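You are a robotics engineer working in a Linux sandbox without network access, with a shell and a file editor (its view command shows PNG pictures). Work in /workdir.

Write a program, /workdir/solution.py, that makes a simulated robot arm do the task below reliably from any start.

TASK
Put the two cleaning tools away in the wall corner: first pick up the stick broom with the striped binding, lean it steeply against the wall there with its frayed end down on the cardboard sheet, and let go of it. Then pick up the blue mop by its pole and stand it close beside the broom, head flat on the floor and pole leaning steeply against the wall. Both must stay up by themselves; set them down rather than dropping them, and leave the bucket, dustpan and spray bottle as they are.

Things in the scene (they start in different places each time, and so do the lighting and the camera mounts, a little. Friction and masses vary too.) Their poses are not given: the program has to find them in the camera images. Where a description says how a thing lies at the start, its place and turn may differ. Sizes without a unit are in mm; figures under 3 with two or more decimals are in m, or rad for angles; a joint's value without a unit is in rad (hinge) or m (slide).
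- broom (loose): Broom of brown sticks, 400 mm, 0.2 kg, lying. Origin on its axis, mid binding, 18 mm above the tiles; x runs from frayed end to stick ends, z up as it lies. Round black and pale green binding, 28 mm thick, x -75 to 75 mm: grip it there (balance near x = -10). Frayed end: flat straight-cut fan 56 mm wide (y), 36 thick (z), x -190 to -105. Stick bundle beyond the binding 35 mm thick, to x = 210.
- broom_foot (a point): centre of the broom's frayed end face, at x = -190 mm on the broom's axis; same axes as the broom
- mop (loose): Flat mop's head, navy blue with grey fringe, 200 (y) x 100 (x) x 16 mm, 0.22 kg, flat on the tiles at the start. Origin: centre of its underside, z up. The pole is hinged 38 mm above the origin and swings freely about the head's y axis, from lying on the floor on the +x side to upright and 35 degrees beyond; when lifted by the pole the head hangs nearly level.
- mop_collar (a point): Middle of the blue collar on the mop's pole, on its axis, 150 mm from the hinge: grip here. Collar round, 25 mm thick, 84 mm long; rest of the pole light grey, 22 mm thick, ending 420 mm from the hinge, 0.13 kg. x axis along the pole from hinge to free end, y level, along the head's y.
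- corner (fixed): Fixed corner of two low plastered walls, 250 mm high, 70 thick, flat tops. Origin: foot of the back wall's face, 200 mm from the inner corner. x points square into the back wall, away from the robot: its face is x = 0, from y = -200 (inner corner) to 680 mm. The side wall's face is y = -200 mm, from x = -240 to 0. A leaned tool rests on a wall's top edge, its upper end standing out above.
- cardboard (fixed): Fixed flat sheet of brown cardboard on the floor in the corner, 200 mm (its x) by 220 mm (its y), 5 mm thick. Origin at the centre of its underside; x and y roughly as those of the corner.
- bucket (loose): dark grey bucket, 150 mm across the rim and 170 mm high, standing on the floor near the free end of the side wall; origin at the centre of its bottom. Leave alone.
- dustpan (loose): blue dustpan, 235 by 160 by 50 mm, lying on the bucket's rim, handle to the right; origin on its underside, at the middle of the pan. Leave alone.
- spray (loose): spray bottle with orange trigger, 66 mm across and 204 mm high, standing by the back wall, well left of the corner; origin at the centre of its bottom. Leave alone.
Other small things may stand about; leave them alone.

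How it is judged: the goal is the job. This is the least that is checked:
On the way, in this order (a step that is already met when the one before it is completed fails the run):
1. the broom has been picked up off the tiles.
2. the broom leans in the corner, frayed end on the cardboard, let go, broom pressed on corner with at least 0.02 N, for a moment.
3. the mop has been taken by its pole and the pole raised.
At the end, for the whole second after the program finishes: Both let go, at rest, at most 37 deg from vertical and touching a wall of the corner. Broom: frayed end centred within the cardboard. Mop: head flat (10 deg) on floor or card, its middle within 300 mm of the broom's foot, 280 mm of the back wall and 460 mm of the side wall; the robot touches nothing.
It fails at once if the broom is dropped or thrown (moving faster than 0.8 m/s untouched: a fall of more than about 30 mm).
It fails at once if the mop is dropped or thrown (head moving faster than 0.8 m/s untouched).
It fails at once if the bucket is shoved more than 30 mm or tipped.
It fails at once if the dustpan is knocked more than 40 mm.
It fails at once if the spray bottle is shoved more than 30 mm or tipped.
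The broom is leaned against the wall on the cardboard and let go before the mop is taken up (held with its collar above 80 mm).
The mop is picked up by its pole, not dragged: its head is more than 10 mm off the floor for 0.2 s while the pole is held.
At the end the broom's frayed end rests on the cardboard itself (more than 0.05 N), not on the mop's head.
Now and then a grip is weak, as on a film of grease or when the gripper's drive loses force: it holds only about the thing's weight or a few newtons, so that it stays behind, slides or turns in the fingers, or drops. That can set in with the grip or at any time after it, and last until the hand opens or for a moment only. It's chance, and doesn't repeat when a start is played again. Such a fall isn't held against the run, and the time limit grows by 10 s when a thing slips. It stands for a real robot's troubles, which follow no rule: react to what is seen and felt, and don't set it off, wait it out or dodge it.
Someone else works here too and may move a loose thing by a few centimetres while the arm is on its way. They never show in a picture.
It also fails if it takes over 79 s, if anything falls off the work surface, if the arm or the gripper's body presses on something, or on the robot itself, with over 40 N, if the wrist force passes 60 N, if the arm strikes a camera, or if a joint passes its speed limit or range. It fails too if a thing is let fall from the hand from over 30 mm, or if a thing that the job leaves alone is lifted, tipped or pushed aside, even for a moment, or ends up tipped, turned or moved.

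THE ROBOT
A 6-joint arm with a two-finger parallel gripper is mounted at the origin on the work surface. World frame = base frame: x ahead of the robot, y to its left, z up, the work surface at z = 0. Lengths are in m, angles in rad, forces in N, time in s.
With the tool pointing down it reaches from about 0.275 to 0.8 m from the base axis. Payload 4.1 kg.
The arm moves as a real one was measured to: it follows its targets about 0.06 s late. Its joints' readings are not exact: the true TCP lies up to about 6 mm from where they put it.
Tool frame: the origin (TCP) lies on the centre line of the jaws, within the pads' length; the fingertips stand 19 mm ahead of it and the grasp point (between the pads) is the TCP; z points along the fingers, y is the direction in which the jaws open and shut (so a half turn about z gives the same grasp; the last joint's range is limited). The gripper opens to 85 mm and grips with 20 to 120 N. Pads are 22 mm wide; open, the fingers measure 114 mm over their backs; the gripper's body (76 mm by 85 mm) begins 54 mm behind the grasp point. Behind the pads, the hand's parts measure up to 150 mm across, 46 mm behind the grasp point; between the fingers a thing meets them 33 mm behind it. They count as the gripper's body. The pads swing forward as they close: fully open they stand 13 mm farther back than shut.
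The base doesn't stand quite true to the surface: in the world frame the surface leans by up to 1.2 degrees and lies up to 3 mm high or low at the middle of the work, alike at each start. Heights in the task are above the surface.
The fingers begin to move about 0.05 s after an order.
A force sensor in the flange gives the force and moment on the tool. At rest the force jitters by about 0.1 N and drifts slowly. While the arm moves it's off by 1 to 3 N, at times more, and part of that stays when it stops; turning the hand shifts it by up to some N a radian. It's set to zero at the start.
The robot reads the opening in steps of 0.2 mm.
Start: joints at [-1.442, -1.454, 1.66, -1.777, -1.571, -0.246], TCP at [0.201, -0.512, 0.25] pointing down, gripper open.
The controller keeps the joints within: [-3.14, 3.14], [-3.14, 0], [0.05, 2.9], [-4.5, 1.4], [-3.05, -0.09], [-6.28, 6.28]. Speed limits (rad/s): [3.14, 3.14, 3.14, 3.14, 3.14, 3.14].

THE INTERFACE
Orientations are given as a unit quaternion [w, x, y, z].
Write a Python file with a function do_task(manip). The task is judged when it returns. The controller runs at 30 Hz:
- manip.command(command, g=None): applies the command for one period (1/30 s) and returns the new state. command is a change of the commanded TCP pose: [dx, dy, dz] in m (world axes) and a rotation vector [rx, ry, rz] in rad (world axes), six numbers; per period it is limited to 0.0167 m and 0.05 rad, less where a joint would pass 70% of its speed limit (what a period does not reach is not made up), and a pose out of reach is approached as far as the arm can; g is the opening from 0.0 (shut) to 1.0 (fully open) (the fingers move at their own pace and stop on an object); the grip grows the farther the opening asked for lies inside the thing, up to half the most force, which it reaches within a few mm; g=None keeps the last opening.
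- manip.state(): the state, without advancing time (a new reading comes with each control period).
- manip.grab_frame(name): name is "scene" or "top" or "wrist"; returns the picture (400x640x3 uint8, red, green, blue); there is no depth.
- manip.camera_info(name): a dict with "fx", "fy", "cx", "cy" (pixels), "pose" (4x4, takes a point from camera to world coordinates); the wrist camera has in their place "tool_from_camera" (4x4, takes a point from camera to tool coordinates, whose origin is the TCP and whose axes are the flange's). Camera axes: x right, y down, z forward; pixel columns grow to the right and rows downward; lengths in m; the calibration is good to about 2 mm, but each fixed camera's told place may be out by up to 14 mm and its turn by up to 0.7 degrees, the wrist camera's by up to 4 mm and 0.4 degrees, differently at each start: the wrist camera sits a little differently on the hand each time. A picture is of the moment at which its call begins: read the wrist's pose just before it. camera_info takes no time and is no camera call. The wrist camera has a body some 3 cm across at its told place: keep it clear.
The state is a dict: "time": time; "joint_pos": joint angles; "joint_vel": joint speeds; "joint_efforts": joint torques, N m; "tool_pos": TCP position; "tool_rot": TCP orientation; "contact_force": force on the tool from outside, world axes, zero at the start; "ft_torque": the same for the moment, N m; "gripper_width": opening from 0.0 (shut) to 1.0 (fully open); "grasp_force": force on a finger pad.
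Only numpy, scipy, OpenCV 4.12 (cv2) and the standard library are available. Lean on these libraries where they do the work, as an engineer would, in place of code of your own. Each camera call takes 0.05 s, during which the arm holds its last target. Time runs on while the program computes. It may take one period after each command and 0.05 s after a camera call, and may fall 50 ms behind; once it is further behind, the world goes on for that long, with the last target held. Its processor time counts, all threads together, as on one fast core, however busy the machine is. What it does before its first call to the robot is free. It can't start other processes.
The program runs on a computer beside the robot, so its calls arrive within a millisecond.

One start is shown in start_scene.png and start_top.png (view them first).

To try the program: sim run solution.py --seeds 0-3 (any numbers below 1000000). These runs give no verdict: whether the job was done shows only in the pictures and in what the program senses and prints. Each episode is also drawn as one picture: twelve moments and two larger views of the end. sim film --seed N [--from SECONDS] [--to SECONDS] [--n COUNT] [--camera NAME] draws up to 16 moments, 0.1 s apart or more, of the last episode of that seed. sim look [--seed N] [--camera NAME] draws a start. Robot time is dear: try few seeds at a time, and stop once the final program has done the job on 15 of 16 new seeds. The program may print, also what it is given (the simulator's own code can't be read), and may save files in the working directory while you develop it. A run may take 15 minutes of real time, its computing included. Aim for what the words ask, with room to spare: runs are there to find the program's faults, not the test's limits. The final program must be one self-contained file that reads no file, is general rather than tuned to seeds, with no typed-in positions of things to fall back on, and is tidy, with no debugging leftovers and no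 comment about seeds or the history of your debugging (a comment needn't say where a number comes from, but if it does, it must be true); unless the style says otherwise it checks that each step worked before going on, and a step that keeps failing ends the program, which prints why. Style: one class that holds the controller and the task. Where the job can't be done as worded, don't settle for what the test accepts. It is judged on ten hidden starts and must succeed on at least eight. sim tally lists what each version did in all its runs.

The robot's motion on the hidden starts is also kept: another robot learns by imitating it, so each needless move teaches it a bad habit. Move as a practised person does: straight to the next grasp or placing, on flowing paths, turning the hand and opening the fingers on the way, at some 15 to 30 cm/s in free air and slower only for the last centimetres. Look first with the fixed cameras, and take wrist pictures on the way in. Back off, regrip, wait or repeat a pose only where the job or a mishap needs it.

```bash
cd /workdir; ls -la; sim --help; nproc; python3 -c "import numpy, scipy, cv2; print(numpy.__version__, scipy.__version__, cv2.__version__)"; pip list 2>/dev/null
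```

View /workdir/start_scene.png

View /workdir/start_top.png

```text
total 664
drwxr-xr-x  3 agent agent   4096 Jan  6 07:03 .
drwxr-xr-x 23 root  root    4096 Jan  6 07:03 ..
drwxr-xr-x  2 agent agent   4096 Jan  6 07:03 pics
-rw-r--r--  1 agent agent 336490 Jan  1  1970 start_scene.png
-rw-r--r--  1 agent agent 327592 Jan  1  1970 start_top.png
usage: sim [-h] {run,look,film,tally} ...

positional arguments:
  {run,look,film,tally}

options:
  -h, --help            show this help message and exit
4
2.3.5 1.16.1 4.12.0
```

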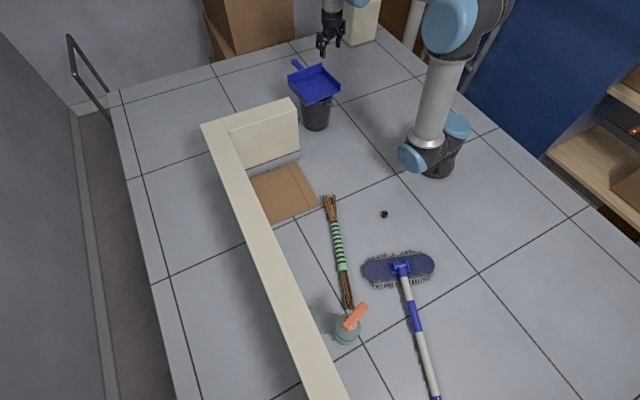

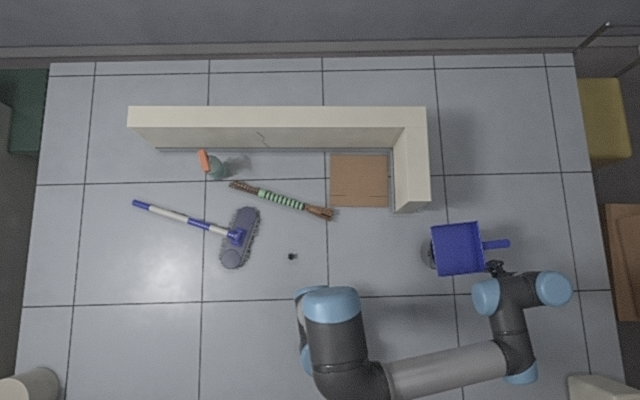

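```bash
cd /workdir; for c in run look film tally; do sim $c --help; done; for s in 0 1 2 3 4 5; do sim look --seed $s --camera top; done; ls pics
```

```text
usage: sim run [-h] [--seeds SEEDS] [--film] program

positional arguments:
  program

options:
  -h, --help     show this help message and exit
  --seeds SEEDS
  --film
usage: sim look [-h] [--seed SEED] [--camera CAMERA]

options:
  -h, --help       show this help message and exit
  --seed SEED
  --camera CAMERA
usage: sim film [-h] [--seed SEED] [--from START] [--to STOP] [--n N]
                [--camera CAMERA]

options:
  -h, --help       show this help message and exit
  --seed SEED
  --from START
  --to STOP
  --n N
  --camera CAMERA
usage: sim tally [-h] [program]

positional arguments:
  program

options:
  -h, --help  show this help message and exit
picture: /workdir/pics/look_1.png
picture: /workdir/pics/look_2.png
picture: /workdir/pics/look_3.png
picture: /workdir/pics/look_4.png
picture: /workdir/pics/look_5.png
picture: /workdir/pics/look_6.png
look_1.png
look_2.png
look_3.png
look_4.png
look_5.png
look_6.png
```

```bash
cd /workdir; python3 -c "
import cv2,numpy as np
im=[cv2.imread(f'pics/look_{i}.png') for i in range(1,7)]
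print(im[0].shape)
cv2.imwrite('m.png',np.vstack([np.hstack(im[i:i+2]) for i in (0,2,4)]))"
```

View /workdir/m.png

```text
(400, 640, 3)
```

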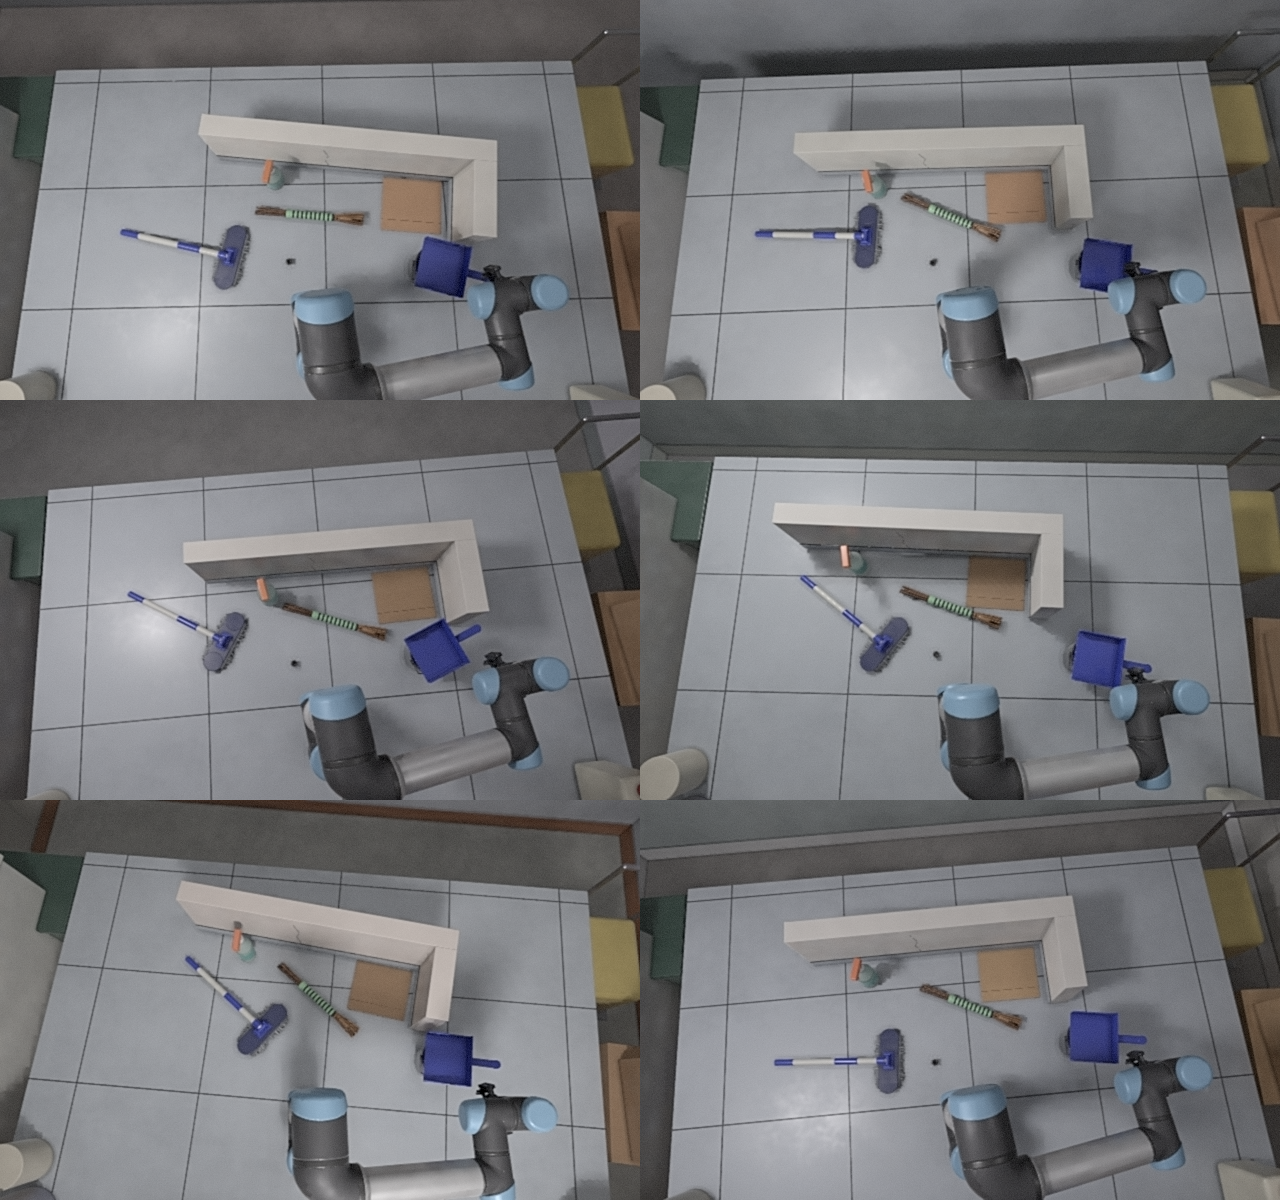

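```bash
cd /workdir; mkdir -p d; cat > probe.py <<'E'
import numpy as np, pickle, os, glob
def do_task(m):
    D={'state':m.state()}
    for c in ('top','scene','wrist'):
        D[c]=m.grab_frame(c); D[c+'_info']=m.camera_info(c)
    import hashlib
    h=hashlib.md5(repr(D['top_info']).encode()).hexdigest()[:6]
    pickle.dump(D,open(f'/workdir/d/s_{h}.pkl','wb'))
    np.set_printoptions(precision=4,suppress=True)
    print(h)
    print({k:v for k,v in D.items() if k.endswith('info') or k=='state'})
E
time sim run probe.py --seeds 0-1; ls d
```

```text
seed 0: ran (1.45 s)
  peaks (forces smoothed over 0.04 s; joint_speed as a share of its limit): {'wrist_N': 0.01, 'joint_speed': 0.0}
  printed:
    bde7bd
    {'state': {'time': 0.0, 'joint_pos': array([-1.4421, -1.4535,  1.66  , -1.7773, -1.5708, -0.2462]), 'joint_vel': array([ 0.0013, -0.001 , -0.0032, -0.0012, -0.0035, -0.0001]), 'joint_efforts': array([ -0.3987, -27.8555, -22.6843,  -2.5282,  -0.0213,   0.0018]), 'tool_pos': array([ 0.2013, -0.5118,  0.2503]), 'tool_rot': array([-0.    ,  0.8265, -0.563 , -0.    ]), 'contact_force': array([0., 0., 0.]), 'ft_torque': array([-0.0001, -0.0013,  0.0008]), 'grasp_force': 0.0, 'gripper_width': 1.0001405152224825}, 'top_info': {'fx': 374.28909888767186, 'fy': 374.28909888767186, 'cx': 325.678156268034, 'cy': 201.51796530636173, 'pose': array([[-0.0291, -0.9755,  0.2182,  0.2306],
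           [-0.9995,  0.03  ,  0.0007, -0.0363],
           [-0.0073, -0.2181, -0.9759,  1.3765],
           [ 0.    ,  0.    ,  0.    ,  1.    ]])}, 'scene_info': {'fx': 298.1163890526356, 'fy': 298.1163890526356, 'cx': 319.3106843693281, 'cy': 198.26568020732944, 'pose': array([[-0.8594,  0.4357, -0.2675,  0.7533],
           [ 0.5113,  0.7366, -0.4427,  0.422 ],
           [ 0.0041, -0.5173, -0.8558,  0.9683],
           [ 0.    ,  0.    ,  0.    ,  1.    ]])}, 'wrist_info': {'fx': 286.49254651239977, 'fy': 286.49254651239977, 'cx': 321.885641949015, 'cy': 198.29526150895265, 'tool_from_camera': array([[-0.0005, -0.951 , -0.3091,  0.0787],
           [ 1.    , -0.0003, -0.0006, -0.0099],
           [ 0.0005, -0.3091,  0.951 , -0.1242],
           [ 0.    ,  0.    ,  0.    ,  1.    ]])}}
seed 1: ran (1.45 s)
  peaks (forces smoothed over 0.04 s; joint_speed as a share of its limit): {'wrist_N': 0.01, 'joint_speed': 0.0}
  printed:
    8d80bb
    {'state': {'time': 0.0, 'joint_pos': array([-1.4421, -1.4535,  1.66  , -1.7773, -1.5708, -0.2461]), 'joint_vel': array([-0.0009,  0.0006, -0.0028,  0.    ,  0.0027,  0.0028]), 'joint_efforts': array([ -0.3977, -27.8616, -22.682 ,  -2.5275,  -0.0162,   0.0043]), 'tool_pos': array([ 0.2014, -0.5118,  0.2503]), 'tool_rot': array([-0.    ,  0.8265, -0.563 ,  0.    ]), 'contact_force': array([0., 0., 0.]), 'ft_torque': array([0.0148, 0.0099, 0.0056]), 'grasp_force': 0.0, 'gripper_width': 1.0001405152224825}, 'top_info': {'fx': 374.28909888767186, 'fy': 374.28909888767186, 'cx': 325.678156268034, 'cy': 201.51796530636173, 'pose': array([[-0.0378, -0.9737,  0.2248,  0.2021],
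           [-0.9991,  0.0409,  0.0092, -0.0231],
           [-0.0181, -0.2242, -0.9744,  1.3915],
           [ 0.    ,  0.    ,  0.    ,  1.    ]])}, 'scene_info': {'fx': 298.1163890526356, 'fy': 298.1163890526356, 'cx': 319.3106843693281, 'cy': 198.26568020732944, 'pose': array([[-0.8423,  0.4643, -0.2739,  0.7605],
           [ 0.5391,  0.7219, -0.4338,  0.4008],
           [-0.0037, -0.5131, -0.8583,  0.9238],
           [ 0.    ,  0.    ,  0.    ,  1.    ]])}, 'wrist_info': {'fx': 286.49254651239977, 'fy': 286.49254651239977, 'cx': 321.885641949015, 'cy': 198.29526150895265, 'tool_from_camera': array([[-0.0005, -0.951 , -0.3091,  0.0787],
           [ 1.    , -0.0003, -0.0006, -0.0099],
           [ 0.0005, -0.3091,  0.951 , -0.1242],
           [ 0.    ,  0.    ,  0.    ,  1.    ]])}}
2 run
s_8d80bb.pkl
s_bde7bd.pkl

real	0m3.101s
user	0m0.027s
sys	0m0.004s
```

```bash
cd /workdir; sed -i '/print({k/d' probe.py; sim run probe.py --seeds 2-23 | grep -A0 -E "^    [0-9a-f]{6}$" | tr -d ' -' | grep . > order.txt; (echo bde7bd; echo 8d80bb; cat order.txt) | awk '{system("mv d/s_"$1".pkl d/start"NR-1".pkl")}'; ls d; python3 -c "
import cv2,numpy as np,pickle
D=[pickle.load(open(f'd/start{i}.pkl','rb')) for i in range(24)]
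cv2.imwrite('m.png',np.vstack([np.hstack([d[c] for c in ('top','scene','wrist')]) for d in D[6:9]])[...,::-1])
cv2.imwrite('m2.png',np.vstack([np.hstack([d['top'][40:340,80:560] for d in D[i:i+4]]) for i in range(8,24,4)])[...,::-1])
"
```

View /workdir/m.png

View /workdir/m2.png

```text
start0.pkl
start1.pkl
start10.pkl
start11.pkl
start12.pkl
start13.pkl
start14.pkl
start15.pkl
start16.pkl
start17.pkl
start18.pkl
start19.pkl
start2.pkl
start20.pkl
start21.pkl
start22.pkl
start23.pkl
start3.pkl
start4.pkl
start5.pkl
start6.pkl
start7.pkl
start8.pkl
start9.pkl
```

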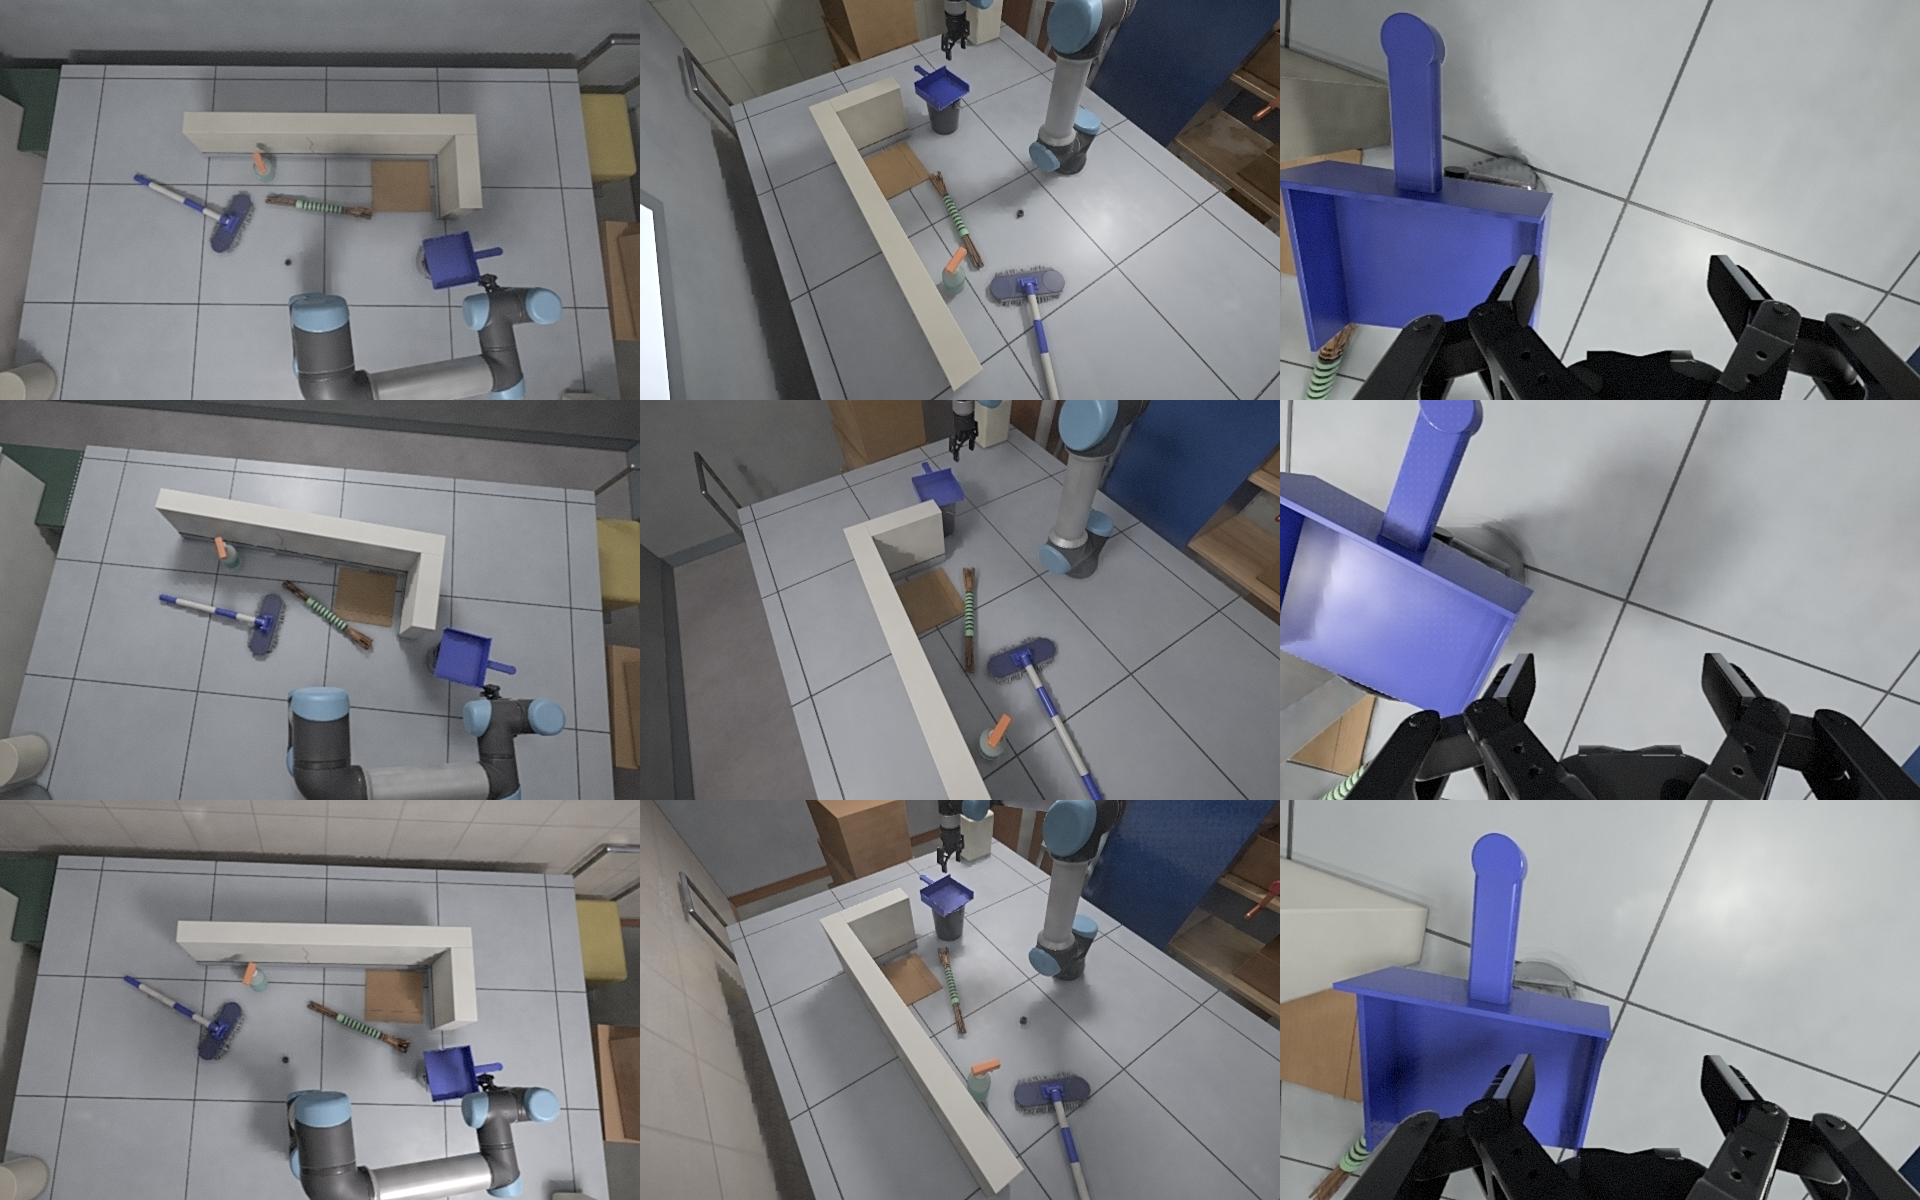

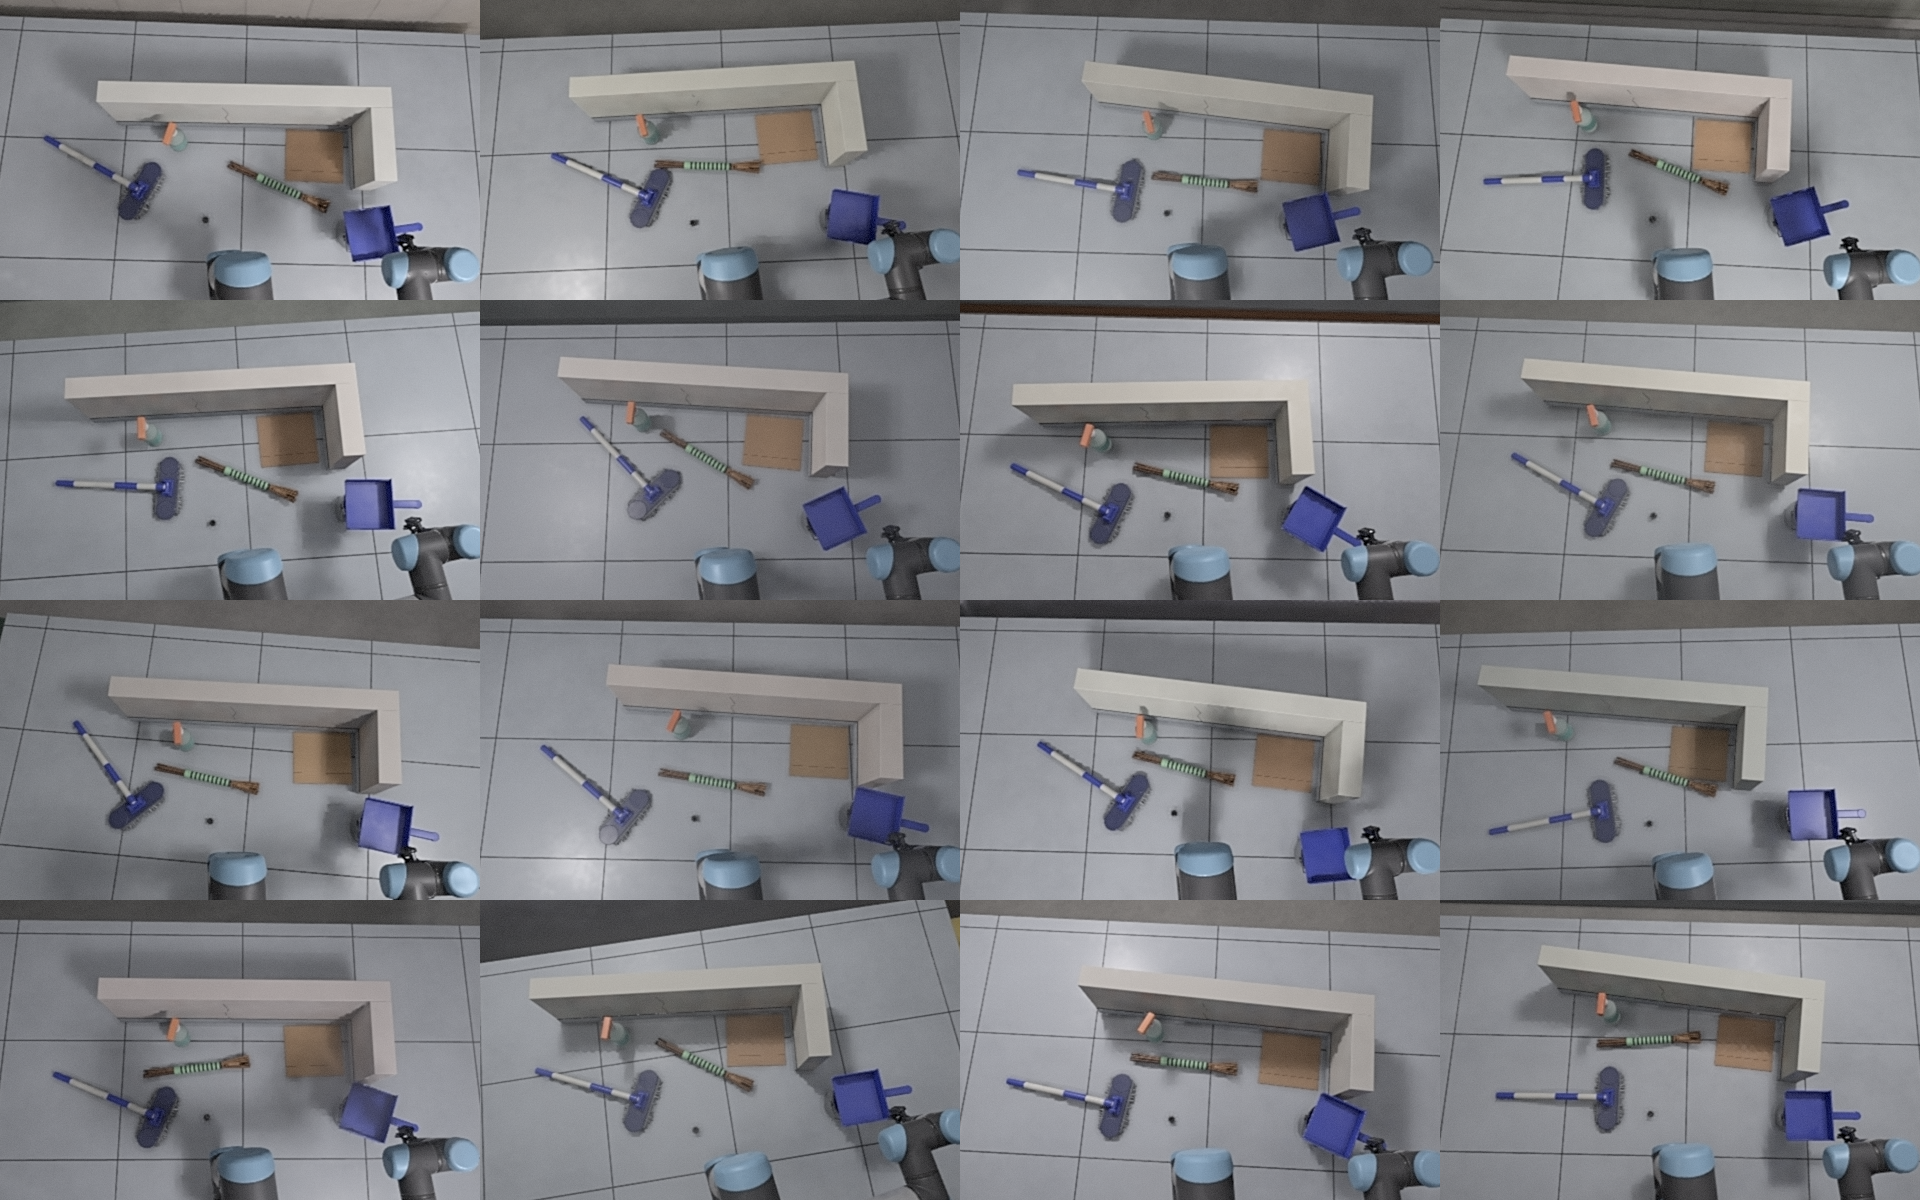

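```bash
cd /workdir; cat > u.py <<'E'
import cv2,numpy as np,pickle
np.set_printoptions(precision=4,suppress=True,linewidth=160)
def load(i): return pickle.load(open(f'/workdir/d/start{i}.pkl','rb'))
def proj(info,P):
    T=info['pose'];p=(P-T[:3,3])@T[:3,:3]
    return np.stack([info['fx']*p[...,0]/p[...,2]+info['cx'],info['fy']*p[...,1]/p[...,2]+info['cy']],-1)
def ortho(im,info,z,res=0.0015):
    X,Y=np.meshgrid(np.arange(0.95,0.05,-res),np.arange(0.85,-0.65,-res),indexing='ij')
    uv=proj(info,np.stack([X,Y,0*X+z],-1)).astype('f4')
    o=cv2.remap(im,uv[...,0],uv[...,1],cv2.INTER_CUBIC)
    for x in np.arange(0.1,1,0.1):
        for y in np.arange(-0.6,0.9,0.1): cv2.circle(o,(int((0.85-y)/res),int((0.95-x)/res)),2,(255,0,0) if abs(y)>.01 else (0,0,255),-1)
    return o
E
python3 -c "
from u import *
d=load(0);e=load(7)
cv2.imwrite('m.png',np.vstack([np.hstack([ortho(d[c],d[c+'_info'],z) for c in ('top','scene')]) for z in (0.0,0.25)])[...,::-1])
cv2.imwrite('m2.png',cv2.resize(np.hstack([d['top'][100:300,100:500]]),None,fx=4,fy=4,interpolation=cv2.INTER_CUBIC)[...,::-1])
"
```

View /workdir/m.png

View /workdir/m2.png

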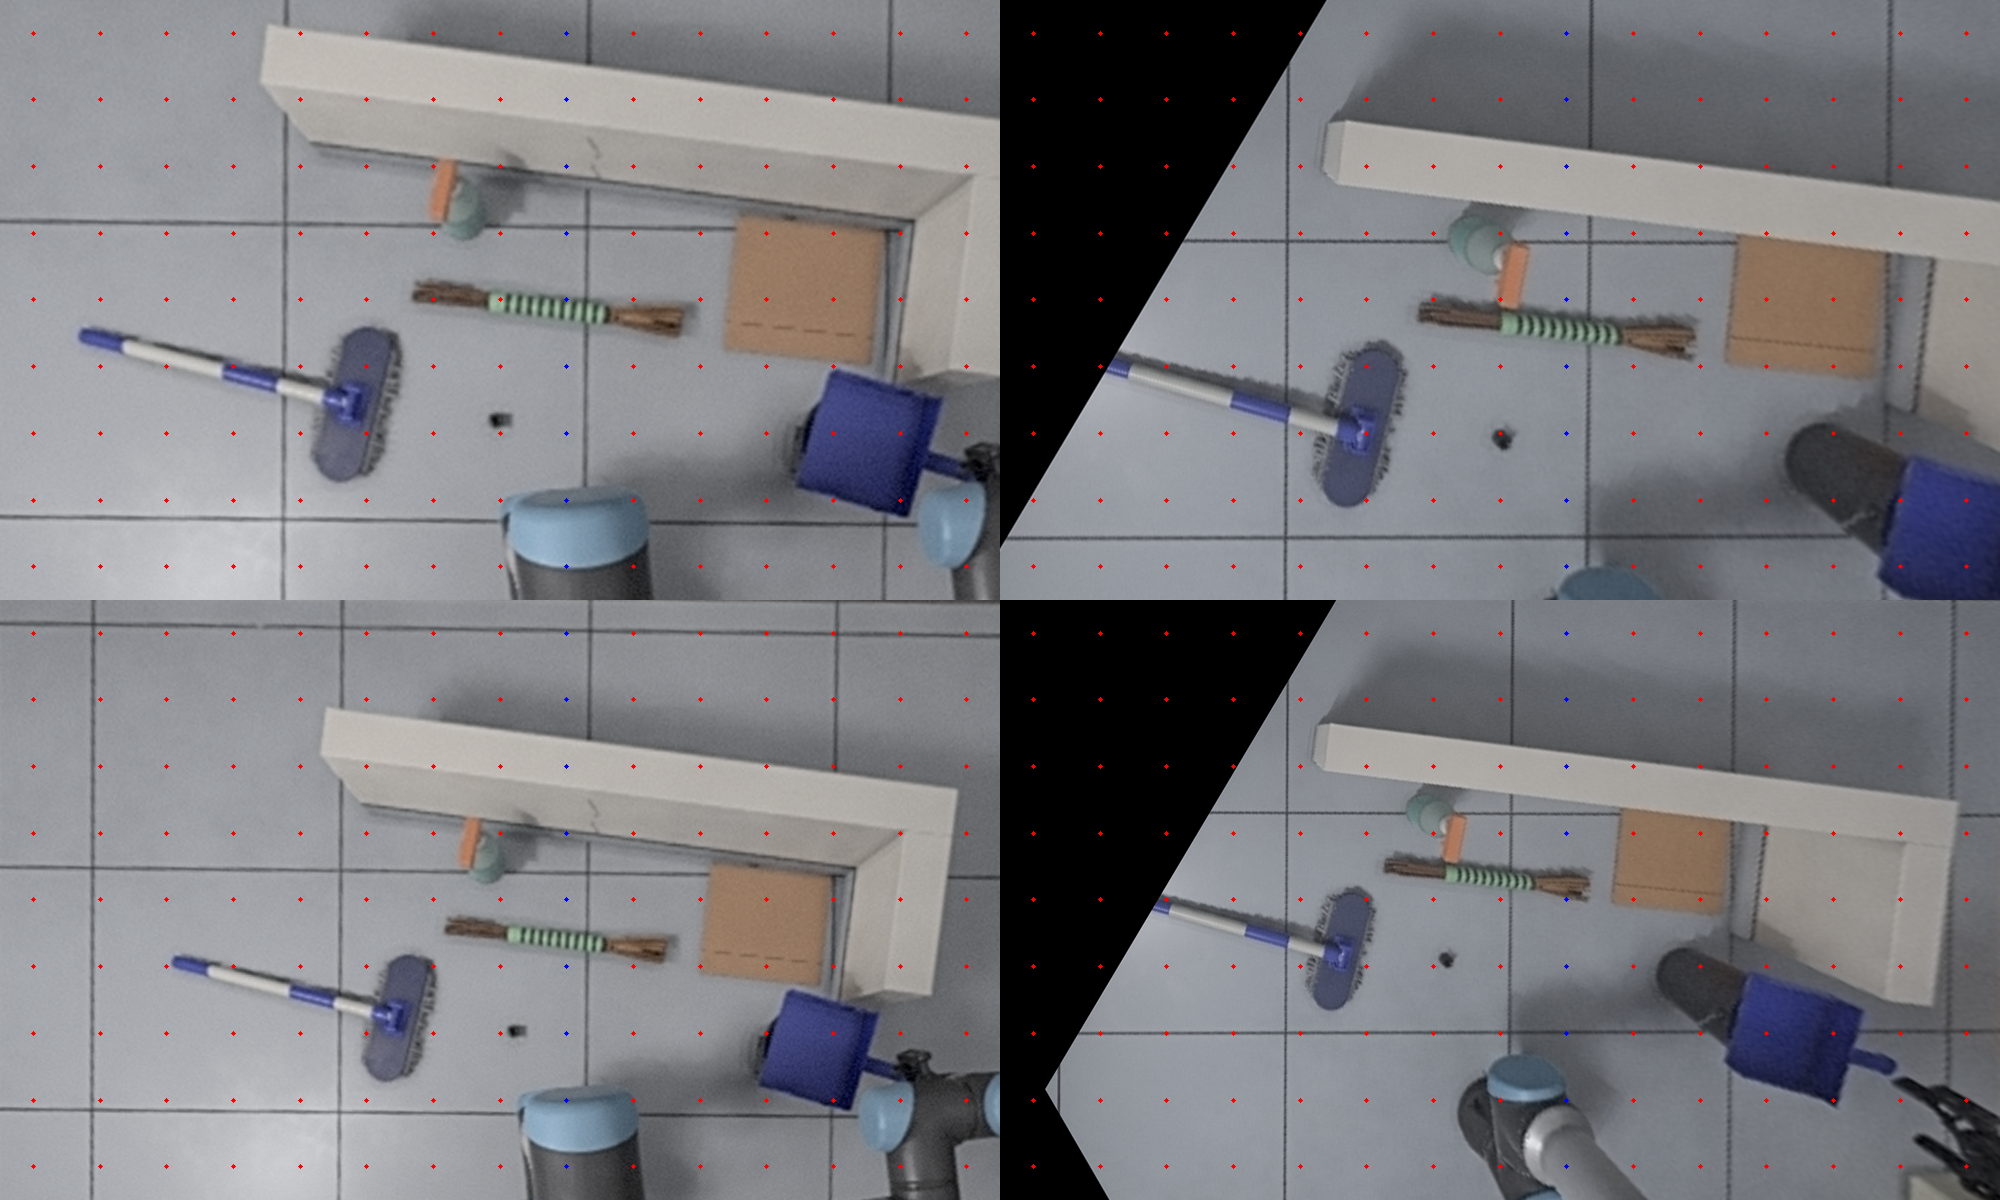

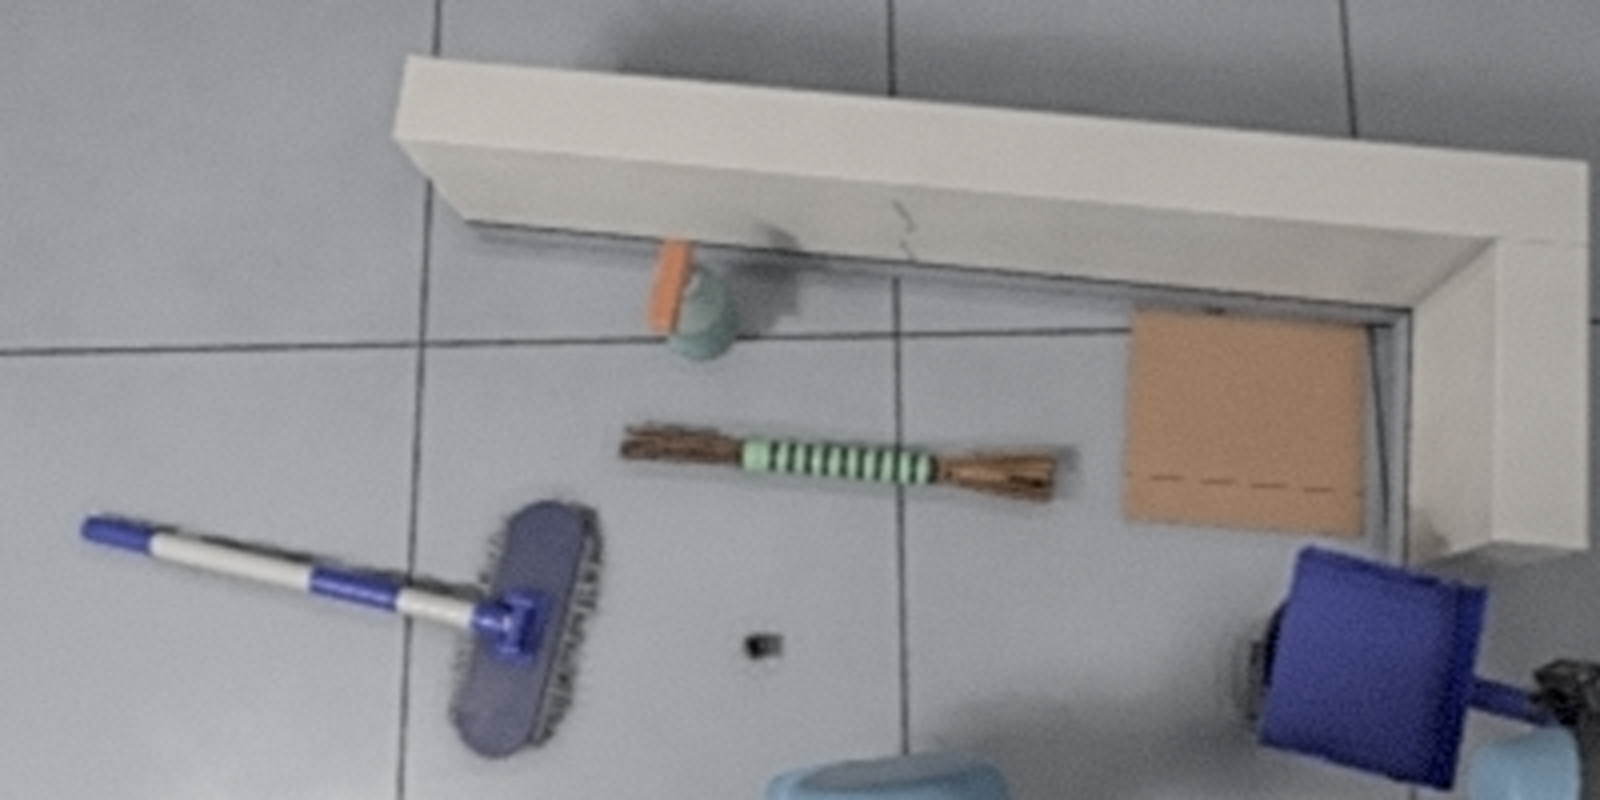

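```bash
cd /workdir; cat > t1.py <<'E'
from u import *
def classes(im):
    f=cv2.GaussianBlur(im,(0,0),0.7).astype('f4')+8
    ref=np.median((f/f.sum(2,keepdims=True))[100:330:4,60:580:4].reshape(-1,3),0)
    L=np.log(f/ref)
    return L[...,0]-L[...,2], L[...,1]-(L[...,0]+L[...,2])/2, ref
out=[]
for i in (1,7,9,13,14,17,19,21):
    d=load(i);im=d['top']
    w,g,ref=classes(im);print(ref)
    v=np.zeros_like(im)+40
    v[(w>0.08)&(w<0.33)&(abs(g)<0.08)]=(200,200,200)
    v[(w>0.4)]=(200,120,0)
    v[(g>0.09)&(w>-0.1)]=(0,120,0)
    v[(g>0.16)&(w>-0.1)]=(0,255,0)
    v[(w<-0.2)&(g<-0.05)]=(0,0,150)
    v[(w<-0.4)&(g<-0.12)]=(80,80,255)
    v[(w>0.75)]=(255,0,0)
    out.append(np.hstack([im[40:340,80:560],v[40:340,80:560]]))
cv2.imwrite('m.png',np.vstack([np.hstack(out[i:i+2]) for i in range(0,8,2)])[...,::-1])
E
python3 t1.py
```

View /workdir/m.png

```text
[0.3273 0.3321 0.3406]
[0.3252 0.3319 0.3429]
[0.3286 0.3325 0.339 ]
[0.3264 0.3305 0.3432]
[0.3277 0.3311 0.3413]
[0.3256 0.3311 0.3433]
[0.326  0.3313 0.3427]
[0.3259 0.3319 0.3423]
```

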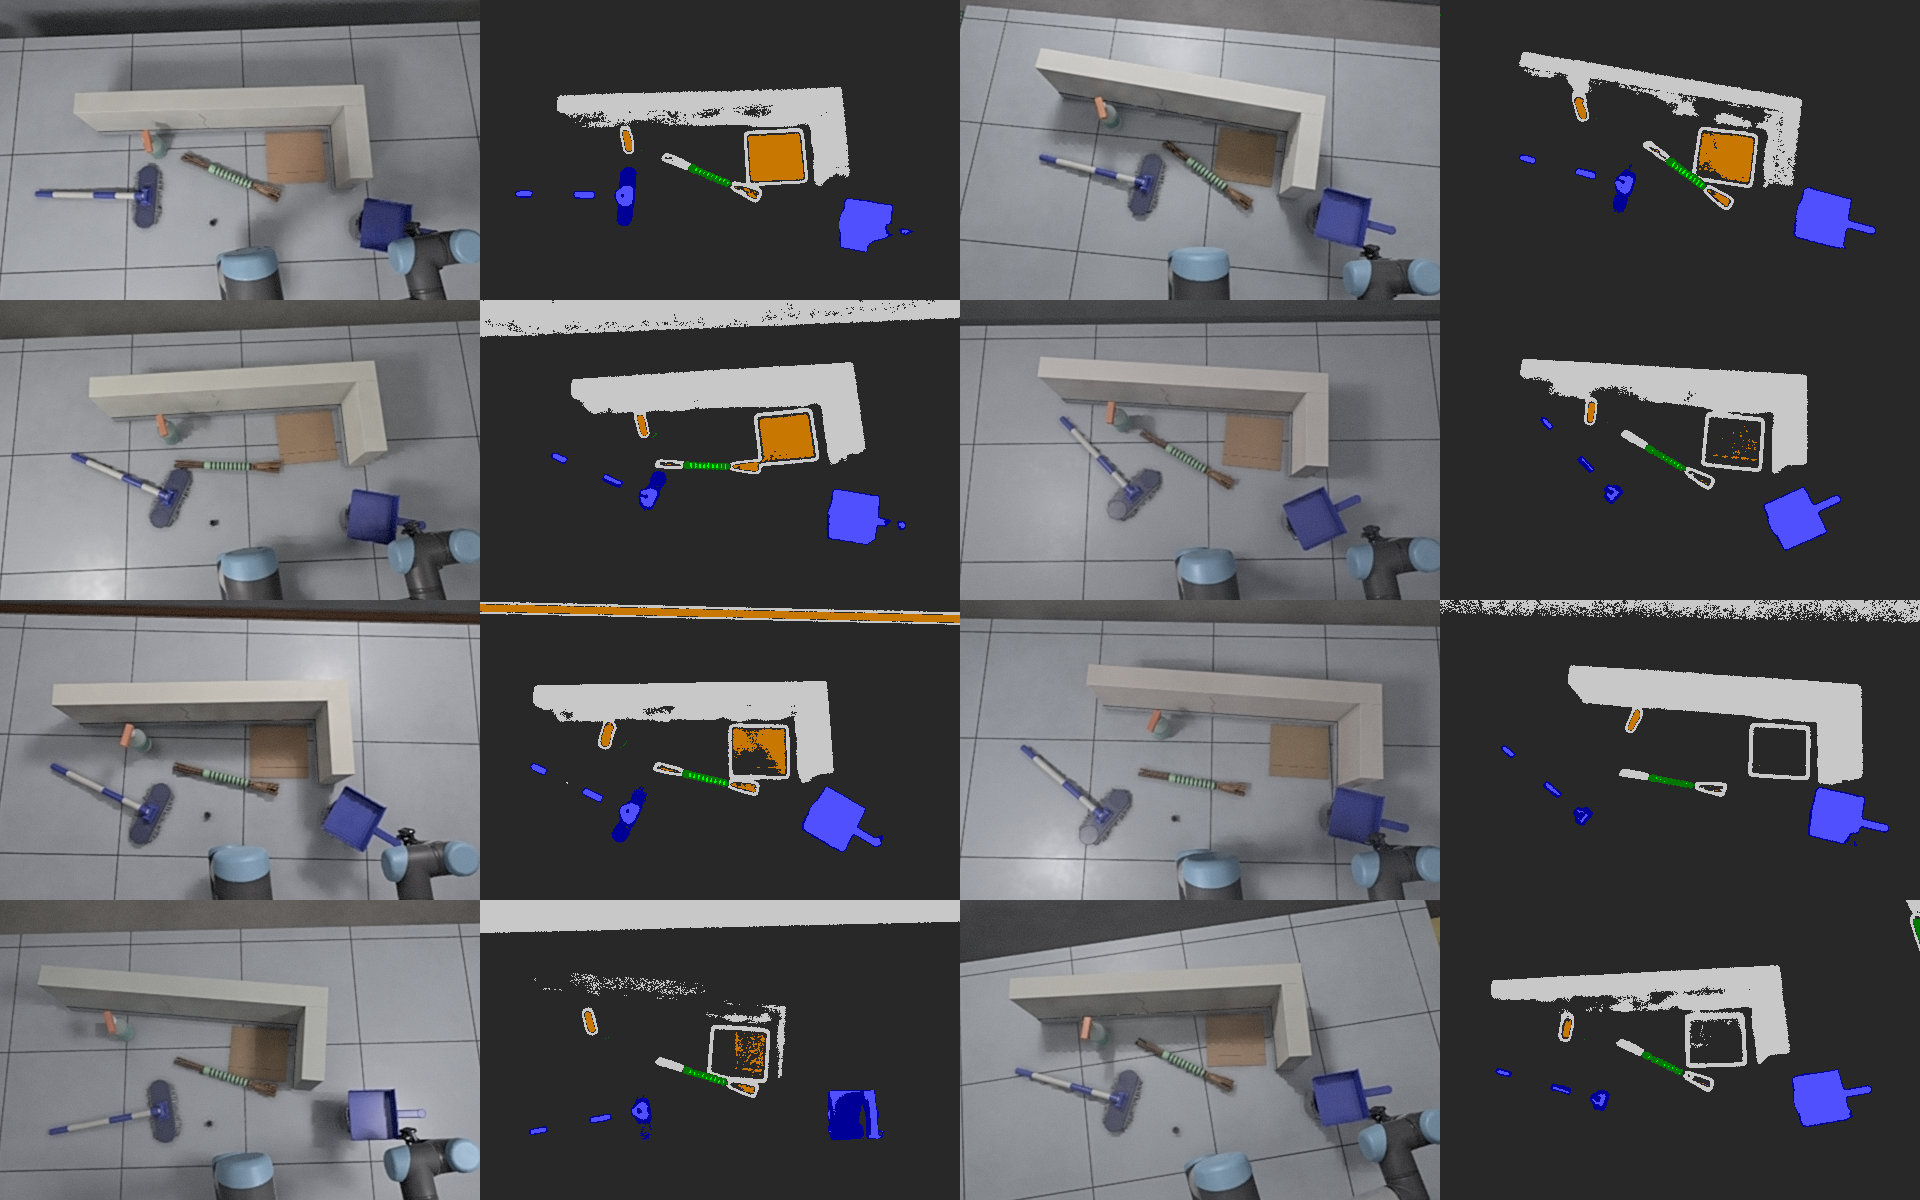

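```bash
cd /workdir; cat > t2.py <<'E'
from u import *
from scipy.optimize import least_squares
from scipy.ndimage import map_coordinates
def chroma(im):
    L=cv2.log(cv2.GaussianBlur(im,(0,0),0.7).astype('f4')+8)
    w=L[...,0]-L[...,2]; g=L[...,1]-(L[...,0]+L[...,2])/2
    return w-np.median(w[::5,::5]), g-np.median(g[::5,::5])
def back(info,uv,z):
    T=info['pose'];uv=np.asarray(uv,float);r=np.stack([(uv[...,0]-info['cx'])/info['fx'],(uv[...,1]-info['cy'])/info['fy'],np.ones(uv.shape[:-1])],-1)@T[:3,:3].T
    return T[:3,3]+r*((z-T[2,3])/r[...,2])[...,None]
def blobs(m,a=6):
    n,l,s,c=cv2.connectedComponentsWithStats(m.astype('u1'))
    return [np.argwhere(l==i)[:,::-1] for i in range(1,n) if s[i,4]>=a]
R2=lambda a:np.array([[np.cos(a),-np.sin(a)],[np.sin(a),np.cos(a)]])
def rect(P):
    (c,s,a)=cv2.minAreaRect(P[:,:2].astype('f4')); a=(np.radians(a)+np.pi/4)%(np.pi/2)-np.pi/4
    Q=P[:,:2]@R2(a); return a,Q.min(0),Q.max(0)
def rough(d):
    I=d['top_info'];w,g=chroma(d['top'])
    o={}
    m=cv2.morphologyEx((w>0.22).astype('u1'),cv2.MORPH_OPEN,np.ones((19,19)))
    for b in blobs(m):
        a,lo,hi=rect(back(I,b,0.005))
        if np.abs(hi-lo-[.2,.22]).max()<.03: o['card']=R2(a)@(lo+hi)/2;o['ca']=a
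    m=cv2.morphologyEx(((cv2.blur(w+g*.5,(3,3))>0.04)&(w<.2)).astype('u1'),cv2.MORPH_OPEN,np.ones((7,7)))
    for b in blobs(m,2000):
        a,lo,hi=rect(back(I,b,0.25))
        if abs(hi[1]-lo[1]-.95)<.05: o['wa']=a;o['wall']=R2(a)@[hi[0]-.07,lo[1]+.27]
    b=max(blobs(cv2.morphologyEx((g>.08).astype('u1'),cv2.MORPH_CLOSE,np.ones((5,5)))[100:320,100:500]),key=len)+100
    P=back(I,b,.02)[:,:2];o['broom']=P.mean(0);v=np.linalg.svd(P-P.mean(0),full_matrices=False)[2][0];v*=np.sign(v[1]);o['ba']=np.arctan2(v[1],v[0])
    B=[back(I,b,.025)[:,:2].mean(0) for b in blobs((w<-.25)&(g<-.08),20)]
    B=sorted([b for b in B if .1<b[1]<1 and .1<b[0]<.9],key=lambda b:-b[1]);o['collar']=B[1];v=B[0]-B[1];o['ma']=np.arctan2(v[1],v[0]);o['md']=np.hypot(*v)
    S=[back(I,b,.2)[:,:2].mean(0) for b in blobs((w>.4)&(cv2.cvtColor(d['top'],cv2.COLOR_RGB2GRAY)>90),60) if len(b)<400]
    o['spray']=max([s for s in S if .3<s[0]<.75 and s[1]<.6],key=lambda s:s[1])
    b=max(blobs((w<-.2)&(g<-.06)),key=len);o['pan']=back(I,b,.2)[:,:2]
    return o
if __name__=='__main__':
  for i in range(24):
    o=rough(load(i));c=lambda p:(p-o['wall'])@R2(o['wa']);np.set_printoptions(precision=3,floatmode='fixed',sign=' ')
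    sb=(o['spray']-o['broom'])@R2(o['ba']);sm=(o['spray']-o['collar'])@R2(o['ma'])
    print(f"{i:2d} W",o['wall'],f"{np.degrees(o['wa']):5.1f} card",c(o['card']),f"{np.degrees(o['ca']-o['wa']):4.1f} br",c(o['broom']),f"{np.degrees(o['ba']-o['wa']):4.0f} mop",o['collar'],c(o['collar']),f"{np.degrees(o['ma']):4.0f} {o['md']:.3f} sp",c(o['spray']),sb,sm,'pan',c(o['pan']).max(0))
E
python3 t2.py
```

```text
 0 W [ 0.636 -0.312]  -7.4 card [-0.113 -0.057]  1.9 br [-0.193  0.318]   91 mop [ 0.382  0.465] [-0.351  0.738]   76 0.226 sp [-0.092  0.457] [ 0.138 -0.102] [-0.249 -0.290] pan [-0.258 -0.039]
 1 W [ 0.647 -0.139]  -1.1 card [-0.112 -0.061]  1.2 br [-0.182  0.190]   66 mop [ 0.415  0.518] [-0.245  0.652]   87 0.226 sp [-0.093  0.451] [ 0.275  0.027] [-0.196 -0.159] pan [-0.300 -0.223]
 2 W [ 0.657 -0.276]  -0.8 card [-0.114 -0.061]  1.5 br [-0.194  0.219]   69 mop [ 0.509  0.490] [-0.158  0.764]   59 0.230 sp [-0.101  0.448] [ 0.248 -0.003] [-0.243 -0.210] pan [-0.249 -0.002]
 3 W [ 0.702 -0.058]  -1.4 card [-0.110 -0.073]  1.0 br [-0.214  0.101]   73 mop [ 0.436  0.409] [-0.277  0.460]   53 0.229 sp [-0.159 -0.018] [-0.098 -0.087] [-0.319 -0.375] pan [-0.305 -0.306]
 4 W [ 0.713 -0.160]  -7.3 card [-0.113 -0.065] -1.0 br [-0.197  0.168]   59 mop [ 0.501  0.340] [-0.273  0.469]   52 0.224 sp [-0.095  0.459] [ 0.302  0.064] [ 0.082 -0.159] pan [-0.263 -0.212]
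 5 W [ 0.723 -0.147]  -0.5 card [-0.108 -0.059] -0.9 br [-0.220  0.100]   63 mop [ 0.346  0.420] [-0.381  0.564]   85 0.223 sp [-0.096  0.466] [ 0.383  0.056] [-0.077 -0.291] pan [-0.308 -0.190]
 6 W [ 0.719 -0.260]   0.0 card [-0.117 -0.063]  0.8 br [-0.206  0.255]   83 mop [ 0.511  0.454] [-0.208  0.714]   65 0.224 sp [-0.093  0.445] [ 0.202 -0.088] [-0.196 -0.216] pan [-0.316 -0.088]
 7 W [ 0.688 -0.105]  -4.7 card [-0.112 -0.058]  2.4 br [-0.207  0.076]   64 mop [ 0.449  0.355] [-0.276  0.439]   82 0.226 sp [-0.090  0.458] [ 0.394  0.066] [ 0.030 -0.184] pan [-0.216 -0.291]
 8 W [ 0.674 -0.250]   0.3 card [-0.112 -0.063] -0.4 br [-0.234  0.082]   67 mop [ 0.482  0.474] [-0.189  0.725]   62 0.227 sp [-0.091  0.460] [ 0.404  0.016] [-0.189 -0.210] pan [-0.320 -0.109]
 9 W [ 0.752 -0.205]   0.6 card [-0.114 -0.056]  0.1 br [-0.214  0.258]   85 mop [ 0.494  0.404] [-0.251  0.612]   64 0.226 sp [-0.101  0.459] [ 0.211 -0.094] [-0.070 -0.203] pan [-0.357 -0.119]
10 W [ 0.655 -0.300]  -6.1 card [-0.113 -0.071]  4.2 br [-0.254  0.248]   91 mop [ 0.411  0.411] [-0.318  0.681]   82 0.227 sp [-0.103  0.453] [ 0.203 -0.154] [-0.220 -0.224] pan [-0.262 -0.018]
11 W [ 0.709 -0.083]  -2.4 card [-0.116 -0.070]  2.2 br [-0.236  0.093]   74 mop [ 0.420  0.485] [-0.313  0.556]   95 0.224 sp [-0.097  0.450] [ 0.382 -0.033] [-0.133 -0.200] pan [-0.281 -0.223]
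12 W [ 0.718 -0.136]  -1.3 card [-0.112 -0.057]  2.2 br [-0.258  0.111]   65 mop [ 0.468  0.424] [-0.263  0.554]   83 0.227 sp [-0.101  0.448] [ 0.371 -0.002] [-0.091 -0.171] pan [-0.312 -0.190]
13 W [ 0.738 -0.151]  -4.8 card [-0.116 -0.054] -1.6 br [-0.201  0.204]   63 mop [ 0.533  0.367] [-0.247  0.500]   44 0.229 sp [-0.099  0.453] [ 0.268  0.023] [ 0.063 -0.142] pan [-0.306 -0.140]
14 W [ 0.668 -0.084]   2.5 card [-0.116 -0.058] -0.9 br [-0.220  0.148]   76 mop [ 0.368  0.461] [-0.276  0.558]   66 0.226 sp [-0.099  0.461] [ 0.334 -0.039] [-0.010 -0.201] pan [-0.283 -0.165]
15 W [ 0.698 -0.138]  -3.1 card [-0.119 -0.054]  2.8 br [-0.250  0.212]   81 mop [ 0.401  0.423] [-0.327  0.544]   63 0.228 sp [-0.097  0.451] [ 0.261 -0.112] [ 0.006 -0.248] pan [-0.283 -0.242]
16 W [ 0.685 -0.240]   1.8 card [-0.109 -0.067]  3.0 br [-0.217  0.370]   80 mop [ 0.445  0.474] [-0.217  0.721]   43 0.224 sp [-0.105  0.456] [ 0.104 -0.097] [-0.090 -0.273] pan [-0.285 -0.143]
17 W [ 0.673 -0.288]  -3.5 card [-0.116 -0.066]  1.2 br [-0.263  0.330]   84 mop [ 0.393  0.491] [-0.327  0.760]   52 0.225 sp [-0.094  0.458] [ 0.144 -0.155] [-0.116 -0.364] pan [-0.270 -0.118]
18 W [ 0.627 -0.243]  -6.4 card [-0.109 -0.064]  0.8 br [-0.180  0.307]   82 mop [ 0.430  0.416] [-0.270  0.633]   58 0.225 sp [-0.091  0.449] [ 0.152 -0.068] [-0.089 -0.240] pan [-0.331 -0.106]
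19 W [ 0.701 -0.023]  -6.2 card [-0.111 -0.062]  3.7 br [-0.212  0.056]   77 mop [ 0.347  0.435] [-0.401  0.417]  100 0.226 sp [-0.095  0.444] [ 0.404 -0.030] [-0.060 -0.301] pan [-0.241 -0.355]
20 W [ 0.681 -0.258]  -0.3 card [-0.115 -0.056]  0.9 br [-0.194  0.390]   97 mop [ 0.366  0.414] [-0.319  0.671]   68 0.226 sp [-0.095  0.454] [ 0.050 -0.106] [-0.118 -0.289] pan [-0.275 -0.095]
21 W [ 0.744 -0.124]  -6.7 card [-0.116 -0.049] -2.9 br [-0.201  0.155]   61 mop [ 0.529  0.441] [-0.280  0.536]   65 0.230 sp [-0.108  0.461] [ 0.312  0.068] [-0.017 -0.186] pan [-0.290 -0.269]
22 W [ 0.664 -0.280]  -4.0 card [-0.111 -0.059] -0.6 br [-0.174  0.337]   90 mop [ 0.374  0.457] [-0.341  0.714]   81 0.225 sp [-0.094  0.458] [ 0.121 -0.079] [-0.232 -0.270] pan [-0.258 -0.077]
23 W [ 0.707 -0.217]  -7.3 card [-0.111 -0.059]  2.6 br [-0.158  0.312]  102 mop [ 0.372  0.406] [-0.411  0.576]   90 0.226 sp [-0.096  0.466] [ 0.138 -0.092] [-0.148 -0.299] pan [-0.289 -0.176]
```

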